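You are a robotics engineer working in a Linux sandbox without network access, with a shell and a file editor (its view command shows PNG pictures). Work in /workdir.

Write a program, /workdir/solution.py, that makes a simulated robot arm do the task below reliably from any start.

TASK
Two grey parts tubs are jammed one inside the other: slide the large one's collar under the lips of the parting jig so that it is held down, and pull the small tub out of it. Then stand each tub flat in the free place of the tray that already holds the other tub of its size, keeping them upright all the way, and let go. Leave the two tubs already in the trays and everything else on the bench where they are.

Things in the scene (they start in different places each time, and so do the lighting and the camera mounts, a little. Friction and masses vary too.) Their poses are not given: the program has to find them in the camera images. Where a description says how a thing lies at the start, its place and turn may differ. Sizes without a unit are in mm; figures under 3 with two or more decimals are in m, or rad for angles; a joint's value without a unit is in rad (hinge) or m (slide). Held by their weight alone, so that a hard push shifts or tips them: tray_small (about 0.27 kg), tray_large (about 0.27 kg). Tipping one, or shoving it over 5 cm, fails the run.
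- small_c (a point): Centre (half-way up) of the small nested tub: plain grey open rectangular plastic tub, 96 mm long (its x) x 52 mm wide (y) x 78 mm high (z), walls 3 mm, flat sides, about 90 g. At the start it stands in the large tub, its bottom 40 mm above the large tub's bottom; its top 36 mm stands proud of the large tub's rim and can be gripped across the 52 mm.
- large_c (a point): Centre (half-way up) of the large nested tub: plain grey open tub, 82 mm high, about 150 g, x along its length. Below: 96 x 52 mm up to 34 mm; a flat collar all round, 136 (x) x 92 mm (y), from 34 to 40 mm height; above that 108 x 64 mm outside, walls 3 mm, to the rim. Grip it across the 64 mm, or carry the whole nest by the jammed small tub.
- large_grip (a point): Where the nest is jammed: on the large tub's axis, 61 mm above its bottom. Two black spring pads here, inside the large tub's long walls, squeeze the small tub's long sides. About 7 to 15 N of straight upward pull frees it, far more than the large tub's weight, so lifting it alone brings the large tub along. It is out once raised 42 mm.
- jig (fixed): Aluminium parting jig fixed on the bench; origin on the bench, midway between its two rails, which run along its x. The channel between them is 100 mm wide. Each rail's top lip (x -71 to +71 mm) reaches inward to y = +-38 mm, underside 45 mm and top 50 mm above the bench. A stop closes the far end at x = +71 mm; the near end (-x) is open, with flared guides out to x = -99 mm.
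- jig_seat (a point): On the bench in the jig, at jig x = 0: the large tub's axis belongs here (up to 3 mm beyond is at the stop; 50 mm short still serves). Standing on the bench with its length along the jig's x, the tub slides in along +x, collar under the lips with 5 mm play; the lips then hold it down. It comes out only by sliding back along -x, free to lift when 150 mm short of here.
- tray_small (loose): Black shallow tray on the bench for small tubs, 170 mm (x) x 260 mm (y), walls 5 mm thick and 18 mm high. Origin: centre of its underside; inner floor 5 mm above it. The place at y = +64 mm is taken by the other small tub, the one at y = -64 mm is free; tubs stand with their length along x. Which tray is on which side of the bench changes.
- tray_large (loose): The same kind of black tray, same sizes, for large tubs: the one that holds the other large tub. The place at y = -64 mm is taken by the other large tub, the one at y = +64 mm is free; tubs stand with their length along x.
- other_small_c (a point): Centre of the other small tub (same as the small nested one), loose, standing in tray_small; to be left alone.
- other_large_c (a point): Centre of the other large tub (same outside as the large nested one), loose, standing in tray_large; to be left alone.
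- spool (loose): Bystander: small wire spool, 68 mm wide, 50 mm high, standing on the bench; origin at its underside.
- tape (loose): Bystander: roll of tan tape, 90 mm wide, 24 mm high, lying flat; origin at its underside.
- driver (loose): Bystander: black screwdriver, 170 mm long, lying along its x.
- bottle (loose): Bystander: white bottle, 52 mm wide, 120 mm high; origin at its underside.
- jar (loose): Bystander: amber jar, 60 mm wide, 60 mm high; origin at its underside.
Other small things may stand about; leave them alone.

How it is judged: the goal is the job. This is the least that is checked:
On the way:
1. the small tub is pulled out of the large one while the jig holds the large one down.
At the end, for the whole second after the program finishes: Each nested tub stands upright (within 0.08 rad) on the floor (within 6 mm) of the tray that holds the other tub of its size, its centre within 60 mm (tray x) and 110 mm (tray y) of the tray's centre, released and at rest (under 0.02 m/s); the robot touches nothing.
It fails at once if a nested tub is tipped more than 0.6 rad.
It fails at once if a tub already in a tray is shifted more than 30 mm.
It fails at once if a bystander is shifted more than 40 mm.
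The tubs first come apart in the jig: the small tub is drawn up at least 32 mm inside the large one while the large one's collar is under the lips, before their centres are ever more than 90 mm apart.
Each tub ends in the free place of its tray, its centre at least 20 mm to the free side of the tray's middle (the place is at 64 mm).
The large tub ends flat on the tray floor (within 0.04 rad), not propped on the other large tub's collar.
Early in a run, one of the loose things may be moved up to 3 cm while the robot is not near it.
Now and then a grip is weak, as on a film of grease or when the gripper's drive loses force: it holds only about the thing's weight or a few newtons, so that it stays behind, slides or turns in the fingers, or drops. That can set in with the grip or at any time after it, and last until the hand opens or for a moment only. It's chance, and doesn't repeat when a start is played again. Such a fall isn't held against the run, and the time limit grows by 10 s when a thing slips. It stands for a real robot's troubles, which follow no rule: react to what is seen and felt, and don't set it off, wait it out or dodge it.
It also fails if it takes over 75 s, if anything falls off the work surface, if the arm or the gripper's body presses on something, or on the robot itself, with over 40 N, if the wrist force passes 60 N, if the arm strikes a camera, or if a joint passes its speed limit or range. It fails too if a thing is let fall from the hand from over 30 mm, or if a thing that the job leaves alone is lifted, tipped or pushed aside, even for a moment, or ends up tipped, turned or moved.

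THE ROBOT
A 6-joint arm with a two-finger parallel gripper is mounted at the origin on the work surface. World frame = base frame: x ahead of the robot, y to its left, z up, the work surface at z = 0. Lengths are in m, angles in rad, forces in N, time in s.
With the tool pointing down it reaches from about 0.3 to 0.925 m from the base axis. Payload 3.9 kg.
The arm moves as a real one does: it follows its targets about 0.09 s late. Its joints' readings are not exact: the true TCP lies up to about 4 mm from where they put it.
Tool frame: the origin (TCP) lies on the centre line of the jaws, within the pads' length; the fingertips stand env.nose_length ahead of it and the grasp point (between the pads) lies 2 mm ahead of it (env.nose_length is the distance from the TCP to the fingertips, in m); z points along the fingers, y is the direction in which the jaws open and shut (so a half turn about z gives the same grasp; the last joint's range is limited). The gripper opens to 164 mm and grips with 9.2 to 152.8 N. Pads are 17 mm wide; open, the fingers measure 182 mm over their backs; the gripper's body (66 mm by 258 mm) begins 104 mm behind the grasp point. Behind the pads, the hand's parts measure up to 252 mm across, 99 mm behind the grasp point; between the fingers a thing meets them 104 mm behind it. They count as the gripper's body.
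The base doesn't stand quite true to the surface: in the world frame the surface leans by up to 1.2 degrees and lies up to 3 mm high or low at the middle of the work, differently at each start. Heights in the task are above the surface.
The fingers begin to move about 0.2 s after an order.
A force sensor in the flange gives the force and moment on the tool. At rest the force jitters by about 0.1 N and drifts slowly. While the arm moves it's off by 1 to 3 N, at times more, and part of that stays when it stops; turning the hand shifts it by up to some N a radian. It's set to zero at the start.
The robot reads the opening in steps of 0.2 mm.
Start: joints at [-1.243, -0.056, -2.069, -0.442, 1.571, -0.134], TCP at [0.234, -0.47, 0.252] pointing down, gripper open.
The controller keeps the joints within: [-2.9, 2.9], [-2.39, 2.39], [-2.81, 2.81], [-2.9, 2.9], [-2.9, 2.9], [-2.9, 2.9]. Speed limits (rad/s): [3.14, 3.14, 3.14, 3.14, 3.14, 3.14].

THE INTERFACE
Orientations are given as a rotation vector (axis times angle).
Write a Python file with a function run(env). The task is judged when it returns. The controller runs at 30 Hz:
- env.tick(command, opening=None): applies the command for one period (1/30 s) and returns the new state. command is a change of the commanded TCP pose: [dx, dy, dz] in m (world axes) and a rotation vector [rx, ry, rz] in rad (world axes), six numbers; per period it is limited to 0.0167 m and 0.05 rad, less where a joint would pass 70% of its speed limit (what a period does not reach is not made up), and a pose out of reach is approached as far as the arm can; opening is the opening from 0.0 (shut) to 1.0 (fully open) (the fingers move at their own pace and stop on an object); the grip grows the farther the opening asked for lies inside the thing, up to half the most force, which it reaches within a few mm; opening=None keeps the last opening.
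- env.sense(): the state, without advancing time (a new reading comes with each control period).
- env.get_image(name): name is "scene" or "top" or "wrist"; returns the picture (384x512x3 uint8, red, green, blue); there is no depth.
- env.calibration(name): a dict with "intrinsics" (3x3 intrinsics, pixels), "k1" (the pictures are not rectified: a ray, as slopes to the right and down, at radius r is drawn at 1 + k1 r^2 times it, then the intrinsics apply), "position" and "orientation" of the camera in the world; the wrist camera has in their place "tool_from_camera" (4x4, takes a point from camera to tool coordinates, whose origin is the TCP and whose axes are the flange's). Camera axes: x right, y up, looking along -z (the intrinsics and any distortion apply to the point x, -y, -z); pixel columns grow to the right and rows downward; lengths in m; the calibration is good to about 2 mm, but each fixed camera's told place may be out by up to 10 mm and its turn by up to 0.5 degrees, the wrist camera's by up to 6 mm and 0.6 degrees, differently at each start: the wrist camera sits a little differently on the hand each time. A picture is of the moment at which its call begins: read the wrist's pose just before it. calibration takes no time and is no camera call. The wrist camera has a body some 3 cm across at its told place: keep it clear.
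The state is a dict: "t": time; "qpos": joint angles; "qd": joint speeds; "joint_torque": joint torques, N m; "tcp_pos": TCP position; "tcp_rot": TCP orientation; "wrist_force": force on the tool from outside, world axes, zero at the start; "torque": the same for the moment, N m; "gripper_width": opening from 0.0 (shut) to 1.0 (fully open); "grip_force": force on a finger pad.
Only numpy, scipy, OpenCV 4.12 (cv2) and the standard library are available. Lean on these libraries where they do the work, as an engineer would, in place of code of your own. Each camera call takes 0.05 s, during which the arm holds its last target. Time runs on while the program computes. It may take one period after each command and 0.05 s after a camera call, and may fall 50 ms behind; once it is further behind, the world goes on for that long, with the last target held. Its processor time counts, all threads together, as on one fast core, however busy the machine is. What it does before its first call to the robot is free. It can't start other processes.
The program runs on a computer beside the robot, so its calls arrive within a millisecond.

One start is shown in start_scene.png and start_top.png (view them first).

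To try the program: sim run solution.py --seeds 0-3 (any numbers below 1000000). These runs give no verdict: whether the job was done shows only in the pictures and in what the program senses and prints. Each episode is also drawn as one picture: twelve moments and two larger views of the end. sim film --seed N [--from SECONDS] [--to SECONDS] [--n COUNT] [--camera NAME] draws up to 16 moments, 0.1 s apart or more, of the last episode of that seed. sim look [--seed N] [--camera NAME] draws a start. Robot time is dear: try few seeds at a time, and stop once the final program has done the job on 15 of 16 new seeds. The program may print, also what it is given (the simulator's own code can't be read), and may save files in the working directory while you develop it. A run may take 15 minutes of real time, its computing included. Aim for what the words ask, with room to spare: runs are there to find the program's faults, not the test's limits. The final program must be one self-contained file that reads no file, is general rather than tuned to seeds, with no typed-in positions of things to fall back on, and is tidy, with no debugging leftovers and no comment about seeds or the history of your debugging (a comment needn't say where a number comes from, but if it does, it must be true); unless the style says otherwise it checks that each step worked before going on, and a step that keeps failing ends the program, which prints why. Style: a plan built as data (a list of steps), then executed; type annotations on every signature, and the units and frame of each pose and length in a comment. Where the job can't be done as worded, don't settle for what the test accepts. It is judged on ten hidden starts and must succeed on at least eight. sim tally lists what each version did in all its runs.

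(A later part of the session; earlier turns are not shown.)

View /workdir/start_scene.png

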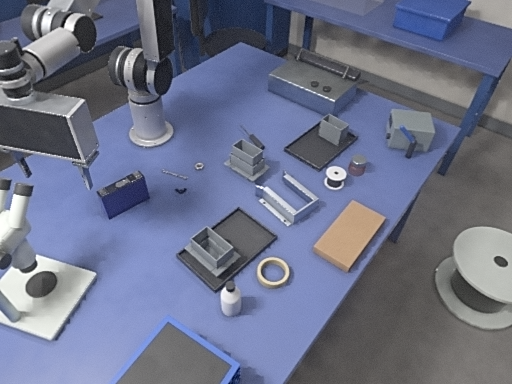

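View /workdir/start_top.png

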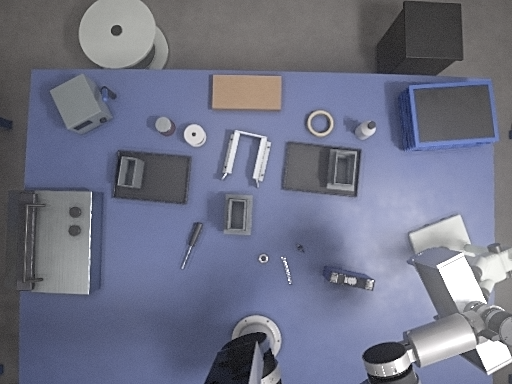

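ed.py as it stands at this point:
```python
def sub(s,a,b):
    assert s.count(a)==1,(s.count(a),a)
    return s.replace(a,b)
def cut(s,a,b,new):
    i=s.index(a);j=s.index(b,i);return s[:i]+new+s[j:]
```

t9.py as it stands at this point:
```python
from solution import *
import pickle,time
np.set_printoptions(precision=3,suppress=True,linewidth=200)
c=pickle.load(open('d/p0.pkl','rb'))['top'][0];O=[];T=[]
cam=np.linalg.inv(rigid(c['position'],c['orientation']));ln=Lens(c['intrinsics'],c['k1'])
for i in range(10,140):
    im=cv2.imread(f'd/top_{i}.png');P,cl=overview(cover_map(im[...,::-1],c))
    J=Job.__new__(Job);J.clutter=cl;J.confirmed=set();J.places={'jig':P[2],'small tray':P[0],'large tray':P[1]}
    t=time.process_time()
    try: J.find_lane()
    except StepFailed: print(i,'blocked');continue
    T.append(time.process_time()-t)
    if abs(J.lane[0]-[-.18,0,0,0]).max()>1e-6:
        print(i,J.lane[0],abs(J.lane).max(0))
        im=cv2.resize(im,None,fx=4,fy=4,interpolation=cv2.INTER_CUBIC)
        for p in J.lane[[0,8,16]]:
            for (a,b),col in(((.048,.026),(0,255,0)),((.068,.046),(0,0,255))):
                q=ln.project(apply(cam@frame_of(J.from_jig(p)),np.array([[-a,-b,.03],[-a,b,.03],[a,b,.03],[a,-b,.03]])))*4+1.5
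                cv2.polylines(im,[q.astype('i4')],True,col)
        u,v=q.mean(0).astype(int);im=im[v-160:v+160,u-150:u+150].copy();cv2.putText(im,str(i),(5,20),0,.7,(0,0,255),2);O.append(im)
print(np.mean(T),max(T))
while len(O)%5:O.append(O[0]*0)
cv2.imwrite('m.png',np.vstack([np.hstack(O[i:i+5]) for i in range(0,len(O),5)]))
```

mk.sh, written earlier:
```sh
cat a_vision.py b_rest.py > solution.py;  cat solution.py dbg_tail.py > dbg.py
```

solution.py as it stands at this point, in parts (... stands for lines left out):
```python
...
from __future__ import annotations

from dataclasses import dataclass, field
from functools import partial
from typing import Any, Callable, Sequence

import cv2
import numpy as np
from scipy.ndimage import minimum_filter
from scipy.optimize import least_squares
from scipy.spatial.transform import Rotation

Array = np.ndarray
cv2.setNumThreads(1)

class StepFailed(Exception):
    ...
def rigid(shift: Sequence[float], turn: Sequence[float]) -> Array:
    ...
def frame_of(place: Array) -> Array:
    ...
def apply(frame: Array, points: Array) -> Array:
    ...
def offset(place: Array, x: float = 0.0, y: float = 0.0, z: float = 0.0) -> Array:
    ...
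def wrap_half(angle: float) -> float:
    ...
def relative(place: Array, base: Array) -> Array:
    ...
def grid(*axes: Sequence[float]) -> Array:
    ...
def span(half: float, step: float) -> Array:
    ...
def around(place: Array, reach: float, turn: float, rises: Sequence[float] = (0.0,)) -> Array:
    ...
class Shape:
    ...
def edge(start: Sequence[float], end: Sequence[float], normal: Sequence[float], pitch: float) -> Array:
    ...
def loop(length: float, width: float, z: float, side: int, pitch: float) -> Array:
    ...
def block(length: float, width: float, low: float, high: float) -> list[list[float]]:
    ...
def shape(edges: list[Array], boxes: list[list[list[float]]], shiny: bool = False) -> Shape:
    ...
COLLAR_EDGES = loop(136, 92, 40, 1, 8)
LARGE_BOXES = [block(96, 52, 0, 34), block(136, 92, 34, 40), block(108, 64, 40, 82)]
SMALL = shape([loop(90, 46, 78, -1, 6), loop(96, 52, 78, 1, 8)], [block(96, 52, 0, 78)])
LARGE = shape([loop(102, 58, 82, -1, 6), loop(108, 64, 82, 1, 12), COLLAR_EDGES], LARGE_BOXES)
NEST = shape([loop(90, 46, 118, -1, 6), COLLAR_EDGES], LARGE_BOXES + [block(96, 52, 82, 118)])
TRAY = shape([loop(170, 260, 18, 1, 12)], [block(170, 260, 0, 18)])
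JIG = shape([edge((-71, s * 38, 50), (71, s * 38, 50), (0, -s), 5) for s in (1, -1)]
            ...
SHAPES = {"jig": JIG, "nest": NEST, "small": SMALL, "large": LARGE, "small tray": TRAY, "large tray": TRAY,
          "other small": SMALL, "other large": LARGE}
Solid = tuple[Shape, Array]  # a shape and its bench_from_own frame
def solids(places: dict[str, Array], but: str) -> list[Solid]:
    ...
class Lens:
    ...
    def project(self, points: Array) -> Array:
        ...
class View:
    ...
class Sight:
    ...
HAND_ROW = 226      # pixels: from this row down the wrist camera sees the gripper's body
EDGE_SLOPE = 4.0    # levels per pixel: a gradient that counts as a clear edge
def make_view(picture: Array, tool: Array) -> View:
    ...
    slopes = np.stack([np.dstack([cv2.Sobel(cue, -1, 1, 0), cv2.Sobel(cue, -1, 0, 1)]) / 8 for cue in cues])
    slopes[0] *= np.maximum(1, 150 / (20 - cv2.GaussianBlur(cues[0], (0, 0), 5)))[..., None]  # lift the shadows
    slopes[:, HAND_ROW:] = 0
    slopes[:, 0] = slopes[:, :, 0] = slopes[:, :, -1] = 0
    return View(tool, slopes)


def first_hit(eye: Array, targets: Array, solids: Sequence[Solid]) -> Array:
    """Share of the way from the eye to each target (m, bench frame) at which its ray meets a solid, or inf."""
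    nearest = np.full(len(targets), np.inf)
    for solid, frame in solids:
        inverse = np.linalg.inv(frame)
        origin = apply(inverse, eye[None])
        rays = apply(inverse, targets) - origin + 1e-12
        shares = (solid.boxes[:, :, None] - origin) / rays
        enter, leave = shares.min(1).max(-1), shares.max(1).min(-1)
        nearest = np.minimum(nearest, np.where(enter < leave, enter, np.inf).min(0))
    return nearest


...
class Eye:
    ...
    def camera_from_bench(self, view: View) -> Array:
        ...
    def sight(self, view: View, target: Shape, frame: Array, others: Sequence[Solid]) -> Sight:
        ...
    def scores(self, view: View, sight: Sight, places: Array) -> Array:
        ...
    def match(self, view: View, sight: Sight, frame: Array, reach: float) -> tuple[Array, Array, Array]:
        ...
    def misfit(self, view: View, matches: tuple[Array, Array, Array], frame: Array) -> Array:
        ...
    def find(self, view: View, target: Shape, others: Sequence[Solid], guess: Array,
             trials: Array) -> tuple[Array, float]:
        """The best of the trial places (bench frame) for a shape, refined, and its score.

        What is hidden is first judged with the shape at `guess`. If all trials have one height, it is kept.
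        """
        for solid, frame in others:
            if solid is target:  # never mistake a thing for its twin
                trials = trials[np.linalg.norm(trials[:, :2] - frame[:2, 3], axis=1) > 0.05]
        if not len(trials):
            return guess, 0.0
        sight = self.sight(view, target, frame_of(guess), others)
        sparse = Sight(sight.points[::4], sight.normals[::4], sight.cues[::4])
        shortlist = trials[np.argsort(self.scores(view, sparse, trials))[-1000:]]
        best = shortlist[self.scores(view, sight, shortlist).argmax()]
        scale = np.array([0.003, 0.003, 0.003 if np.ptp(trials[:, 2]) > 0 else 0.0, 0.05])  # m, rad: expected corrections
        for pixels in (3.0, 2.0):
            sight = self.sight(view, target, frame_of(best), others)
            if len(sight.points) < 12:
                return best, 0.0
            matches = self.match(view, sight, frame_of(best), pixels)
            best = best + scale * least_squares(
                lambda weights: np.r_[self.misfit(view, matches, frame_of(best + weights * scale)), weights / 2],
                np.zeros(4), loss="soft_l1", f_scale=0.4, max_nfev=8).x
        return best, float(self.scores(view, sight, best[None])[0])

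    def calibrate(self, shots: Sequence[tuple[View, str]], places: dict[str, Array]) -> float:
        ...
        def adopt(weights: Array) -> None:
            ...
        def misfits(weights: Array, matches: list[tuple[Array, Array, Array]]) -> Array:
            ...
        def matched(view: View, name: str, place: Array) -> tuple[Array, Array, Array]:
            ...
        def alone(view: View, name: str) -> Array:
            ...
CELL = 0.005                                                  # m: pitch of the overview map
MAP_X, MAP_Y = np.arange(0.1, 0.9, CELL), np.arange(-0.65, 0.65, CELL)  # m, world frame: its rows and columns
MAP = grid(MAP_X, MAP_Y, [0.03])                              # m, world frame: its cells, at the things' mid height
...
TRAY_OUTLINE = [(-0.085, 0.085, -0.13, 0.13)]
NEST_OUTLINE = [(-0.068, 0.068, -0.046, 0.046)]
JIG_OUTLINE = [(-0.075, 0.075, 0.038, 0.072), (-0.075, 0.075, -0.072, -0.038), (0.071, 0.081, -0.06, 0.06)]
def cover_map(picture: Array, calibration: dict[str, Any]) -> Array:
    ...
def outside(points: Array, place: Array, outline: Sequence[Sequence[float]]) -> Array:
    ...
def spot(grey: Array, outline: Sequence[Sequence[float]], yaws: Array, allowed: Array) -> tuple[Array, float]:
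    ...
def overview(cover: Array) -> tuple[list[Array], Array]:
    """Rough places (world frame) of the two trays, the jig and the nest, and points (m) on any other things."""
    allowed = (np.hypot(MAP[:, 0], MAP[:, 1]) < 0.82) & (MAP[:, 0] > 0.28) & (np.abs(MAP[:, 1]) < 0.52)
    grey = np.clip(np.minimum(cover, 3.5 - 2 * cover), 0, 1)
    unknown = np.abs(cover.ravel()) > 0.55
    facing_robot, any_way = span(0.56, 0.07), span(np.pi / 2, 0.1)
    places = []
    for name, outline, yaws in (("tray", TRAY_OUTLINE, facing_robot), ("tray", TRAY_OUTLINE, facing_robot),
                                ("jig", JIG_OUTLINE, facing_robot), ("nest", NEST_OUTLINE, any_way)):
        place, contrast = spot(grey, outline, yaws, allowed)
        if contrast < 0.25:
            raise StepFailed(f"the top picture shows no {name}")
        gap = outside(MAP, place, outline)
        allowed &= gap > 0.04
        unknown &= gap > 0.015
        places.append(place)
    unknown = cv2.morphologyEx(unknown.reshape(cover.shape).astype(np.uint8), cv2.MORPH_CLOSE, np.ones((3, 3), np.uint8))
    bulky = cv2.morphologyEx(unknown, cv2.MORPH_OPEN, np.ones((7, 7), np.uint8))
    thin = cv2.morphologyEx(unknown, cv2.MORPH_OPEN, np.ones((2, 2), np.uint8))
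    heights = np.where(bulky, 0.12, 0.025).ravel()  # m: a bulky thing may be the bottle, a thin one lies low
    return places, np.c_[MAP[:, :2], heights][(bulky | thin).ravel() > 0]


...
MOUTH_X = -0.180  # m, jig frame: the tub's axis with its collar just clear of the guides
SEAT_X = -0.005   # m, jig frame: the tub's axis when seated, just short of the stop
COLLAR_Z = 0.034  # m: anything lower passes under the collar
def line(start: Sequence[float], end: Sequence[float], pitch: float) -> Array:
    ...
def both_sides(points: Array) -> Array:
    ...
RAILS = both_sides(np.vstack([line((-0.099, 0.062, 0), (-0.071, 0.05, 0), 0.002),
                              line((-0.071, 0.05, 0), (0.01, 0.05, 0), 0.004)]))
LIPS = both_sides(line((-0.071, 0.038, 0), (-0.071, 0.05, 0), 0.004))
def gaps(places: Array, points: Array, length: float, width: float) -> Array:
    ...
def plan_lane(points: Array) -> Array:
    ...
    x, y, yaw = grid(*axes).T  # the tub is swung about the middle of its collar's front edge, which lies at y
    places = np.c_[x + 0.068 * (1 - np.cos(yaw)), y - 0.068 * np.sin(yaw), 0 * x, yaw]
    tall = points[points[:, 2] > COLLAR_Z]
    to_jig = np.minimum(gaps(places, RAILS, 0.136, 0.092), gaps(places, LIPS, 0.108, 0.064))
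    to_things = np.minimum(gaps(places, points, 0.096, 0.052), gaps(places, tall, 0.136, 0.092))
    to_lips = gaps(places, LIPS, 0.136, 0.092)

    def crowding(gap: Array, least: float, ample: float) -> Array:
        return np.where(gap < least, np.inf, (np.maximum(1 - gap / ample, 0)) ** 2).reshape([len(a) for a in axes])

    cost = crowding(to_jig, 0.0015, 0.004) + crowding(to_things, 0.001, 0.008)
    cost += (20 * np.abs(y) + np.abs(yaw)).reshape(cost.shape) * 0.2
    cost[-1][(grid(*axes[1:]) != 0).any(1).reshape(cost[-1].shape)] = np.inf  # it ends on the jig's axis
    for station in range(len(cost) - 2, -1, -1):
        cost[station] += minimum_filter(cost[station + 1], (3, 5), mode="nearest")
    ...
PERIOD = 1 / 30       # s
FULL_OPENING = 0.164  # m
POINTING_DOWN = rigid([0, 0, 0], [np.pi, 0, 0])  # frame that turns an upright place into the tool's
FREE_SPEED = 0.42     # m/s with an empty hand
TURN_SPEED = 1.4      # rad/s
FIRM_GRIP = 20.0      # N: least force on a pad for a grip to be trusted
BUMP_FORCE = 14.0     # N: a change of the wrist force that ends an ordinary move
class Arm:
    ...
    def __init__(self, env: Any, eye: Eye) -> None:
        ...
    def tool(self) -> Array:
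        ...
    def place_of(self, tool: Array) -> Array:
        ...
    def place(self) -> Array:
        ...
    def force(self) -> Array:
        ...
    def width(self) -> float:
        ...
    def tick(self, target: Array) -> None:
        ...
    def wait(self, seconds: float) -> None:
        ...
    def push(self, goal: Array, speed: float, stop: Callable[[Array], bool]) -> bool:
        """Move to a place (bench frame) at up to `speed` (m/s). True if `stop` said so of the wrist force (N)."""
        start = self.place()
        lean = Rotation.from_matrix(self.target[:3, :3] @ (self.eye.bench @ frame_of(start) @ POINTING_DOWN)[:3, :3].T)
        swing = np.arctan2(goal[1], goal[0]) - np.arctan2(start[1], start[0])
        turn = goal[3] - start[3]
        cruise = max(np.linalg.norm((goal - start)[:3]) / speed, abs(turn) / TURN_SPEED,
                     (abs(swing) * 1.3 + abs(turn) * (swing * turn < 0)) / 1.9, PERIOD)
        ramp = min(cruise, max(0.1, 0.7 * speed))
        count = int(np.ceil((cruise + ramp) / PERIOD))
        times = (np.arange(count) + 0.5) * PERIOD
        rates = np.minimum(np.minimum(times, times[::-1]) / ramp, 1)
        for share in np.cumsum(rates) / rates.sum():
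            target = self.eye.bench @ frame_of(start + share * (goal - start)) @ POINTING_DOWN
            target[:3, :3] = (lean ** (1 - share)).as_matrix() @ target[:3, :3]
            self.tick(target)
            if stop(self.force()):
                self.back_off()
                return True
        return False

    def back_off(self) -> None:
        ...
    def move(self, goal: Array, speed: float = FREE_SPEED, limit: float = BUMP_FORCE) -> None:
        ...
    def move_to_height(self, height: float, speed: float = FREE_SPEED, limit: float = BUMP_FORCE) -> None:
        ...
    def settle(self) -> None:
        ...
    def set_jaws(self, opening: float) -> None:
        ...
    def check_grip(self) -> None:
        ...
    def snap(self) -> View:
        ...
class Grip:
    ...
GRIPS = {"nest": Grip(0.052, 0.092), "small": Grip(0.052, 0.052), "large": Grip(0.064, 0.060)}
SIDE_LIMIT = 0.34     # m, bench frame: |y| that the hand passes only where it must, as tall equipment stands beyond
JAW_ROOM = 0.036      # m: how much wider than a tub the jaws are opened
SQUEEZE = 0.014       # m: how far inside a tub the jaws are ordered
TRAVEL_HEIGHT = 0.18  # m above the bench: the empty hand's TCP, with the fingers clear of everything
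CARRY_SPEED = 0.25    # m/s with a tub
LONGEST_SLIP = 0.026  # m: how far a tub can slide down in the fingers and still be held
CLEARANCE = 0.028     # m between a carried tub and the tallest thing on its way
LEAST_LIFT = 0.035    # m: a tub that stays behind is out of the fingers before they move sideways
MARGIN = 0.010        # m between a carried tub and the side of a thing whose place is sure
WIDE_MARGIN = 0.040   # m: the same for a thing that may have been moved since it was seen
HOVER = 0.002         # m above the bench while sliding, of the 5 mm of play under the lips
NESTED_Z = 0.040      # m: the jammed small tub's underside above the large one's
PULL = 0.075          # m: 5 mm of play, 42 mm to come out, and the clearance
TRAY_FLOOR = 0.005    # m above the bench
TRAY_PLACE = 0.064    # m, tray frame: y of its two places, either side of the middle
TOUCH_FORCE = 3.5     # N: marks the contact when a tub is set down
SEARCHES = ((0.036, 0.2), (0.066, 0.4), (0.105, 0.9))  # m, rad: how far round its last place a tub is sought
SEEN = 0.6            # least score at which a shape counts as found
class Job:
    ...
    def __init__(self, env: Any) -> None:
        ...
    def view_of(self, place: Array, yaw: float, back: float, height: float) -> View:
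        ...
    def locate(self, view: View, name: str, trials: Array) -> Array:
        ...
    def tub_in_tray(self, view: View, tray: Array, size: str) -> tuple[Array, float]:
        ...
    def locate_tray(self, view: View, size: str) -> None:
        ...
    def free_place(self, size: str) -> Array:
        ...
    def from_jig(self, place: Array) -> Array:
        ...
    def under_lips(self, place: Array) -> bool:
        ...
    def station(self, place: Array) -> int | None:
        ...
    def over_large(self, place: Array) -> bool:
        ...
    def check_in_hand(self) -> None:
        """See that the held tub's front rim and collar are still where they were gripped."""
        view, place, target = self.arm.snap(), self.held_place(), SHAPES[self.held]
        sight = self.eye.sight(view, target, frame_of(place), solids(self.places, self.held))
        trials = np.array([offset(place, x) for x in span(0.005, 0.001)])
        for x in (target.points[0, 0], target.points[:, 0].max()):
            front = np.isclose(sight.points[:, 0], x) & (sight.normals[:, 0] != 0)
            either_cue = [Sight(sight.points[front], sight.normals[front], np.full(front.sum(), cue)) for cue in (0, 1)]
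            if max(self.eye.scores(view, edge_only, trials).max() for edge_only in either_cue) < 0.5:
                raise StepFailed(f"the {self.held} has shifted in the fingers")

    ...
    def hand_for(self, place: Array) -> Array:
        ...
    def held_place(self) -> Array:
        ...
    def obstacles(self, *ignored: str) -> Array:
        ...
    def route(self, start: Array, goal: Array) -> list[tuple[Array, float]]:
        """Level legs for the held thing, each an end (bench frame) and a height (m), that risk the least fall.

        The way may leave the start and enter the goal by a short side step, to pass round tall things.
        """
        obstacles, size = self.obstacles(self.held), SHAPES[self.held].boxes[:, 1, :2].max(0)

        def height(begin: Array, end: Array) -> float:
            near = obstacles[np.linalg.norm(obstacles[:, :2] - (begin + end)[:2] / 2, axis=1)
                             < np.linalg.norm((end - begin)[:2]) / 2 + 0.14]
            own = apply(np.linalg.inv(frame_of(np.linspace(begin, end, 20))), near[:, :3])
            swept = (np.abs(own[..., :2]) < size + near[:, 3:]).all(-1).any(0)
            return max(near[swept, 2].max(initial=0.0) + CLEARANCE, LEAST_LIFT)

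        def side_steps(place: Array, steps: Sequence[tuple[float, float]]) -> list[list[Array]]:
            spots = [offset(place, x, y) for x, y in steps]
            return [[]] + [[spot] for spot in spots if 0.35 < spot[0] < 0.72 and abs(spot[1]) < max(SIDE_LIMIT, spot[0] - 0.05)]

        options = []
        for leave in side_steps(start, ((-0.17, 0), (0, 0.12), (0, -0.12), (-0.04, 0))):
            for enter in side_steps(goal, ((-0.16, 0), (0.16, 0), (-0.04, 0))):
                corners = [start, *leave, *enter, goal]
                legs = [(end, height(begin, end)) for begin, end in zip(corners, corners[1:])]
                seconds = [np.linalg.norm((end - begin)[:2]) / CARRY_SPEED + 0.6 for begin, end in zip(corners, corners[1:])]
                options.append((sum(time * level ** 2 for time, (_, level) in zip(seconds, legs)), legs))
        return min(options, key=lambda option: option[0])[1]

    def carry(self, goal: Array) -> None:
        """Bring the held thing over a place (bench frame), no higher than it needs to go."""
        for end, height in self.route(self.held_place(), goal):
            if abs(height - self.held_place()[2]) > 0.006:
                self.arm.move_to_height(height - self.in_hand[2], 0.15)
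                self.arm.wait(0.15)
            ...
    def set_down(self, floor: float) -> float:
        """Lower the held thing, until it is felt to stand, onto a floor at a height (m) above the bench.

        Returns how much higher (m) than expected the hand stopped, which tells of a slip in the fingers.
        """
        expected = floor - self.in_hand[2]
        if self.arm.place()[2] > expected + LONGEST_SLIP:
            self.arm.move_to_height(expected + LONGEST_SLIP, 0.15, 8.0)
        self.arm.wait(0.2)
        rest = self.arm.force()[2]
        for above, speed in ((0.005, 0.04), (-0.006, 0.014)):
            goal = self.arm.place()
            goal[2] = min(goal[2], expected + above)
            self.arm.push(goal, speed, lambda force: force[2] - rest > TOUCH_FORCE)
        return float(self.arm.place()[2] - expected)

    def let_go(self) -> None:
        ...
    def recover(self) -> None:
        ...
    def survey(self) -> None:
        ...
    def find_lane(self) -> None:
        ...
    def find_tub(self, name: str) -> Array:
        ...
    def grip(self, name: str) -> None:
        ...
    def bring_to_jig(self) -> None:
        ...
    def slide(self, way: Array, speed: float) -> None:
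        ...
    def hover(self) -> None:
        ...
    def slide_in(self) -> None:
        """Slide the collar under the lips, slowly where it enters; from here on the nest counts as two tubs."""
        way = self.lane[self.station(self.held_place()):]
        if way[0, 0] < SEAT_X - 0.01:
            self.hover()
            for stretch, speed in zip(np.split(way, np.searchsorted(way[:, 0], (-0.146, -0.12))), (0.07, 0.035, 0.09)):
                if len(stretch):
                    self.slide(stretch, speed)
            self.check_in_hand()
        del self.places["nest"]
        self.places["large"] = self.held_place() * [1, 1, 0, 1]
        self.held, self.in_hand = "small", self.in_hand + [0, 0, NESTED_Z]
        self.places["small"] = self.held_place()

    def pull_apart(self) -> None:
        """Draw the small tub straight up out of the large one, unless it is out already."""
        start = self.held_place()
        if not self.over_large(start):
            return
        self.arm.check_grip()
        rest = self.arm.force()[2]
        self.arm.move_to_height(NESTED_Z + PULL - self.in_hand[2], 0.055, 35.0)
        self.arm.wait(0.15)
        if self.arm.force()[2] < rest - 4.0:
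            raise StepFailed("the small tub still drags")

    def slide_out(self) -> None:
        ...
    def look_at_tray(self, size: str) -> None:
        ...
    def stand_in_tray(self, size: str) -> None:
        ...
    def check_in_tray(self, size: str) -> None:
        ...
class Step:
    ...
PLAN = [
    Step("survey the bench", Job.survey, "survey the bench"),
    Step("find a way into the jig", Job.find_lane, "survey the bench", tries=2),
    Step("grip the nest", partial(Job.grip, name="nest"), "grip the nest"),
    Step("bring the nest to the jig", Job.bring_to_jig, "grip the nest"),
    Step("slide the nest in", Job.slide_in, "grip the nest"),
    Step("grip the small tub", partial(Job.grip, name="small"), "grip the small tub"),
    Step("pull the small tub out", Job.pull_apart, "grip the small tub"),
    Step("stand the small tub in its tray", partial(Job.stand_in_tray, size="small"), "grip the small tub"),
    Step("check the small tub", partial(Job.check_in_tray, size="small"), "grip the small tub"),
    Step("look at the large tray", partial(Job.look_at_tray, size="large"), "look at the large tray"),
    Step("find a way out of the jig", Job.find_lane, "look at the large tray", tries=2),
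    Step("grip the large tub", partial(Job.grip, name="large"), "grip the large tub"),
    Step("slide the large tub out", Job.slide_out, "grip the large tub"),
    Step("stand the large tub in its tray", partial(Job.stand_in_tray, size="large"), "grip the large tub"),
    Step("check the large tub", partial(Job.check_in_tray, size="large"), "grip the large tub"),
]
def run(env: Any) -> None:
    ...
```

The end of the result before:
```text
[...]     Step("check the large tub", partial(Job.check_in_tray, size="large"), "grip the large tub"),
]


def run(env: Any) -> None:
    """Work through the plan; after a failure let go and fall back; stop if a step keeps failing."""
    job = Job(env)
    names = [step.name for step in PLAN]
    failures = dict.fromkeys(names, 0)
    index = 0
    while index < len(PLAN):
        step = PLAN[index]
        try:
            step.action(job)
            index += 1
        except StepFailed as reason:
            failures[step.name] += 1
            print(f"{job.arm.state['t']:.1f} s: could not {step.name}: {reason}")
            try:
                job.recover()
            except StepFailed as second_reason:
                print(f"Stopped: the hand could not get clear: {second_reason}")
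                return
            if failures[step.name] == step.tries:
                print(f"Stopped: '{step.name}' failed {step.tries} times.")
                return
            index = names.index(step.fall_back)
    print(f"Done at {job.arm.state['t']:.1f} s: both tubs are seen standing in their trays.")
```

```bash
cd /workdir; python3 - <<'E'
from ed import *
s=open('a_vision.py').read()
s=sub(s,'''        scale = np.array([0.003, 0.003, 0.003 if np.ptp(trials[:, 2]) > 0 else 0.0, 0.05])  # m, rad: expected corrections
''','''        scale = np.array([0.003, 0.003, 0.003 * (np.ptp(trials[:, 2]) > 0), 0.05])  # m, rad: expected corrections
''')
s=sub(s,"def first_hit(eye: Array, targets: Array, solids: Sequence[Solid])","def first_hit(eye: Array, targets: Array, things: Sequence[Solid])")
s=sub(s,"    for solid, frame in solids:\n","    for solid, frame in things:\n")
open('a_vision.py','w').write(s)
s=open('b_rest.py').read()
s=sub(s,'''    unknown = np.abs(cover.ravel()) > 0.55
''','''    glare = np.minimum(cv2.morphologyEx(grey, cv2.MORPH_OPEN, np.ones((37, 37), np.uint8)), 0.4)
    unknown = ((cover > 0.55 + 0.45 * glare) | (cover < -0.55)).ravel()
''')
s=sub(s,'''    unknown = cv2.morphologyEx(unknown.reshape(cover.shape).astype(np.uint8), cv2.MORPH_CLOSE, np.ones((3, 3), np.uint8))
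    bulky = cv2.morphologyEx(unknown, cv2.MORPH_OPEN, np.ones((7, 7), np.uint8))
    thin = cv2.morphologyEx(unknown, cv2.MORPH_OPEN, np.ones((2, 2), np.uint8))
''','''    blobs = cv2.morphologyEx(unknown.reshape(cover.shape).astype(np.uint8), cv2.MORPH_CLOSE, np.ones((3, 3), np.uint8))
    bulky = binary_opening(blobs, np.ones((7, 7)))
    thin = binary_opening(blobs, np.ones((2, 2)))
''')
s=sub(s,"[(bulky | thin).ravel() > 0]","[thin.ravel()]")
s=cut(s,"        def side_steps(","        return min(options",'''        def side_steps(place: Array, steps: Sequence[tuple[float, float]]) -> list[list[Array]]:
            """No step, and each step (m, own frame) that keeps the hand in the open middle of the bench."""
            ends = [offset(place, x, y) for x, y in steps]
            return [[]] + [[end] for end in ends
                           if 0.35 < end[0] < 0.72 and abs(end[1]) < max(SIDE_LIMIT, end[0] - 0.05)]

        options = []
        for leave in side_steps(start, ((-0.17, 0), (0, 0.12), (0, -0.12), (-0.04, 0))):
            for enter in side_steps(goal, ((-0.16, 0), (0.16, 0), (-0.04, 0))):
                corners = np.array([start, *leave, *enter, goal])
                heights = np.array([height(begin, end) for begin, end in zip(corners, corners[1:])])
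                seconds = np.linalg.norm(np.diff(corners[:, :2], axis=0), axis=1) / CARRY_SPEED + 0.6
                options.append((seconds @ heights ** 2, list(zip(corners[1:], heights))))
''')
s=sub(s,'''        def height(begin: Array, end: Array) -> float:
''','''        def height(begin: Array, end: Array) -> float:
            """Height (m) at which a straight leg between two places (bench frame) clears everything."""
''')
s=sub(s,'''ample: float) -> Array:
''','''ample: float) -> Array:
        """Cost of each gap (m): none if ample, infinite if under the least."""
''')
s=sub(s,'''        rest = self.arm.force()[2]
        self.arm.move_to_height(NESTED_Z''','''        rest = min(self.arm.force()[2], 0.0)
        self.arm.move_to_height(NESTED_Z''')
s=sub(s,"        for x in (target.points[0, 0], target.points[:, 0].max()):\n","        for x in (target.points[0, 0], target.points[:, 0].max()):  # m, own frame: inner rim edge, collar edge\n")
s=sub(s,"        swing = np.arctan2(goal[1]","        # The base swings and the last joint turns against it: keep both under the controller's rate limit.\n        swing = np.arctan2(goal[1]")
s=sub(s,'''        lean = Rotation.from_matrix(self.target[:3, :3] @ (self.eye.bench @ frame_of(start) @ POINTING_DOWN)[:3, :3].T)
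''','''        square = self.eye.bench @ frame_of(start) @ POINTING_DOWN
        lean = Rotation.from_matrix(self.target[:3, :3] @ square[:3, :3].T)  # any lean to the bench is eased out
''')
s=sub(s,'''            for stretch, speed in zip(np.split(way, np.searchsorted(way[:, 0], (-0.146, -0.12))), (0.07, 0.035, 0.09)):
''','''            stretches = np.split(way, np.searchsorted(way[:, 0], (-0.146, -0.12)))  # m, jig frame: collar enters
            for stretch, speed in zip(stretches, (0.07, 0.035, 0.09)):
''')
open('b_rest.py','w').write(s)
s=open('a_vision.py').read()
s=sub(s,"import minimum_filter","import binary_opening, minimum_filter")
open('a_vision.py','w').write(s)
E
sh mk.sh; awk 'length>120{print FILENAME": "FNR}' solution.py; python3 -m pyflakes solution.py; OMP_NUM_THREADS=1 python3 t9.py; sim run solution.py --seeds 1000-1007
```

```text
21 [-0.164 -0.036 -0.     0.425] [0.164 0.037 0.    0.5  ]
23 [-0.152 -0.004 -0.     0.025] [0.152 0.004 0.    0.05 ]
30 [-0.152 -0.002 -0.     0.025] [0.152 0.002 0.    0.025]
61 blocked
73 [-0.157 -0.014 -0.     0.15 ] [0.157 0.016 0.    0.225]
83 [-0.159  0.018 -0.    -0.2  ] [0.159 0.018 0.    0.225]
95 [-0.147  0.    -0.     0.   ] [0.147 0.002 0.    0.025]
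96 blocked
101 blocked
106 [-0.152 -0.002 -0.     0.025] [0.152 0.002 0.    0.025]
116 blocked
130 [-0.157  0.014 -0.    -0.15 ] [0.157 0.014 0.    0.225]
137 blocked
0.06953385654399995 0.09096248000000173
seed 1000: ran (49.43 s, 1.07 s of it while the program computed)
  peaks (forces smoothed over 0.04 s; joint_speed as a share of its limit): {'wrist_N': 7.48, 'joint_speed': 0.57}
  printed:
    12.7 s: could not bring the nest to the jig: the tub slipped out of the fingers
    Done at 48.1 s: both tubs are seen standing in their trays.
seed 1001: ran (43.81 s, 0.94 s of it while the program computed)
  peaks (forces smoothed over 0.04 s; joint_speed as a share of its limit): {'wrist_N': 7.22, 'joint_speed': 0.57}
  printed:
    Done at 42.5 s: both tubs are seen standing in their trays.
seed 1002: ran (51.18 s, 0.98 s of it while the program computed)
  peaks (forces smoothed over 0.04 s; joint_speed as a share of its limit): {'wrist_N': 6.23, 'joint_speed': 0.58}
  printed:
    33.3 s: could not slide the large tub out: the grip is weak (8 N)
    37.6 s: could not slide the large tub out: the grip is weak (5 N)
    Done at 49.8 s: both tubs are seen standing in their trays.
seed 1003: ran (43.62 s, 0.98 s of it while the program computed)
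  peaks (forces smoothed over 0.04 s; joint_speed as a share of its limit): {'wrist_N': 5.75, 'joint_speed': 0.57}
  printed:
    Done at 42.3 s: both tubs are seen standing in their trays.
seed 1004: ran (42.36 s, 0.99 s of it while the program computed)
  peaks (forces smoothed over 0.04 s; joint_speed as a share of its limit): {'wrist_N': 5.88, 'joint_speed': 0.55}
  printed:
    Done at 41.0 s: both tubs are seen standing in their trays.
seed 1005: ran (46.8 s, 1.08 s of it while the program computed)
  peaks (forces smoothed over 0.04 s; joint_speed as a share of its limit): {'wrist_N': 6.11, 'joint_speed': 0.55}
  printed:
    16.1 s: could not bring the nest to the jig: the nest did not touch down at the bench's height
    Done at 45.5 s: both tubs are seen standing in their trays.
seed 1006: ran (47.86 s, 0.94 s of it while the program computed)
  peaks (forces smoothed over 0.04 s; joint_speed as a share of its limit): {'wrist_N': 8.21, 'joint_speed': 0.58}
  printed:
    13.6 s: could not bring the nest to the jig: the nest has shifted in the fingers
    Done at 46.5 s: both tubs are seen standing in their trays.
seed 1007: ran (48.1 s, 1.02 s of it while the program computed)
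  peaks (forces smoothed over 0.04 s; joint_speed as a share of its limit): {'wrist_N': 7.3, 'joint_speed': 0.57}
  printed:
    16.3 s: could not bring the nest to the jig: the nest did not touch down at the bench's height
    Done at 46.8 s: both tubs are seen standing in their trays.
seed 1000 drawn, picture: /workdir/pics/film_38_1000.png
seed 1001 drawn, picture: /workdir/pics/film_38_1001.png
seed 1002 drawn, picture: /workdir/pics/film_38_1002.png
seed 1003 drawn, picture: /workdir/pics/film_38_1003.png
seed 1004 drawn, picture: /workdir/pics/film_38_1004.png
seed 1005 drawn, picture: /workdir/pics/film_38_1005.png
seed 1006 drawn, picture: /workdir/pics/film_38_1006.png
seed 1007 drawn, picture: /workdir/pics/film_38_1007.png
8 run
```

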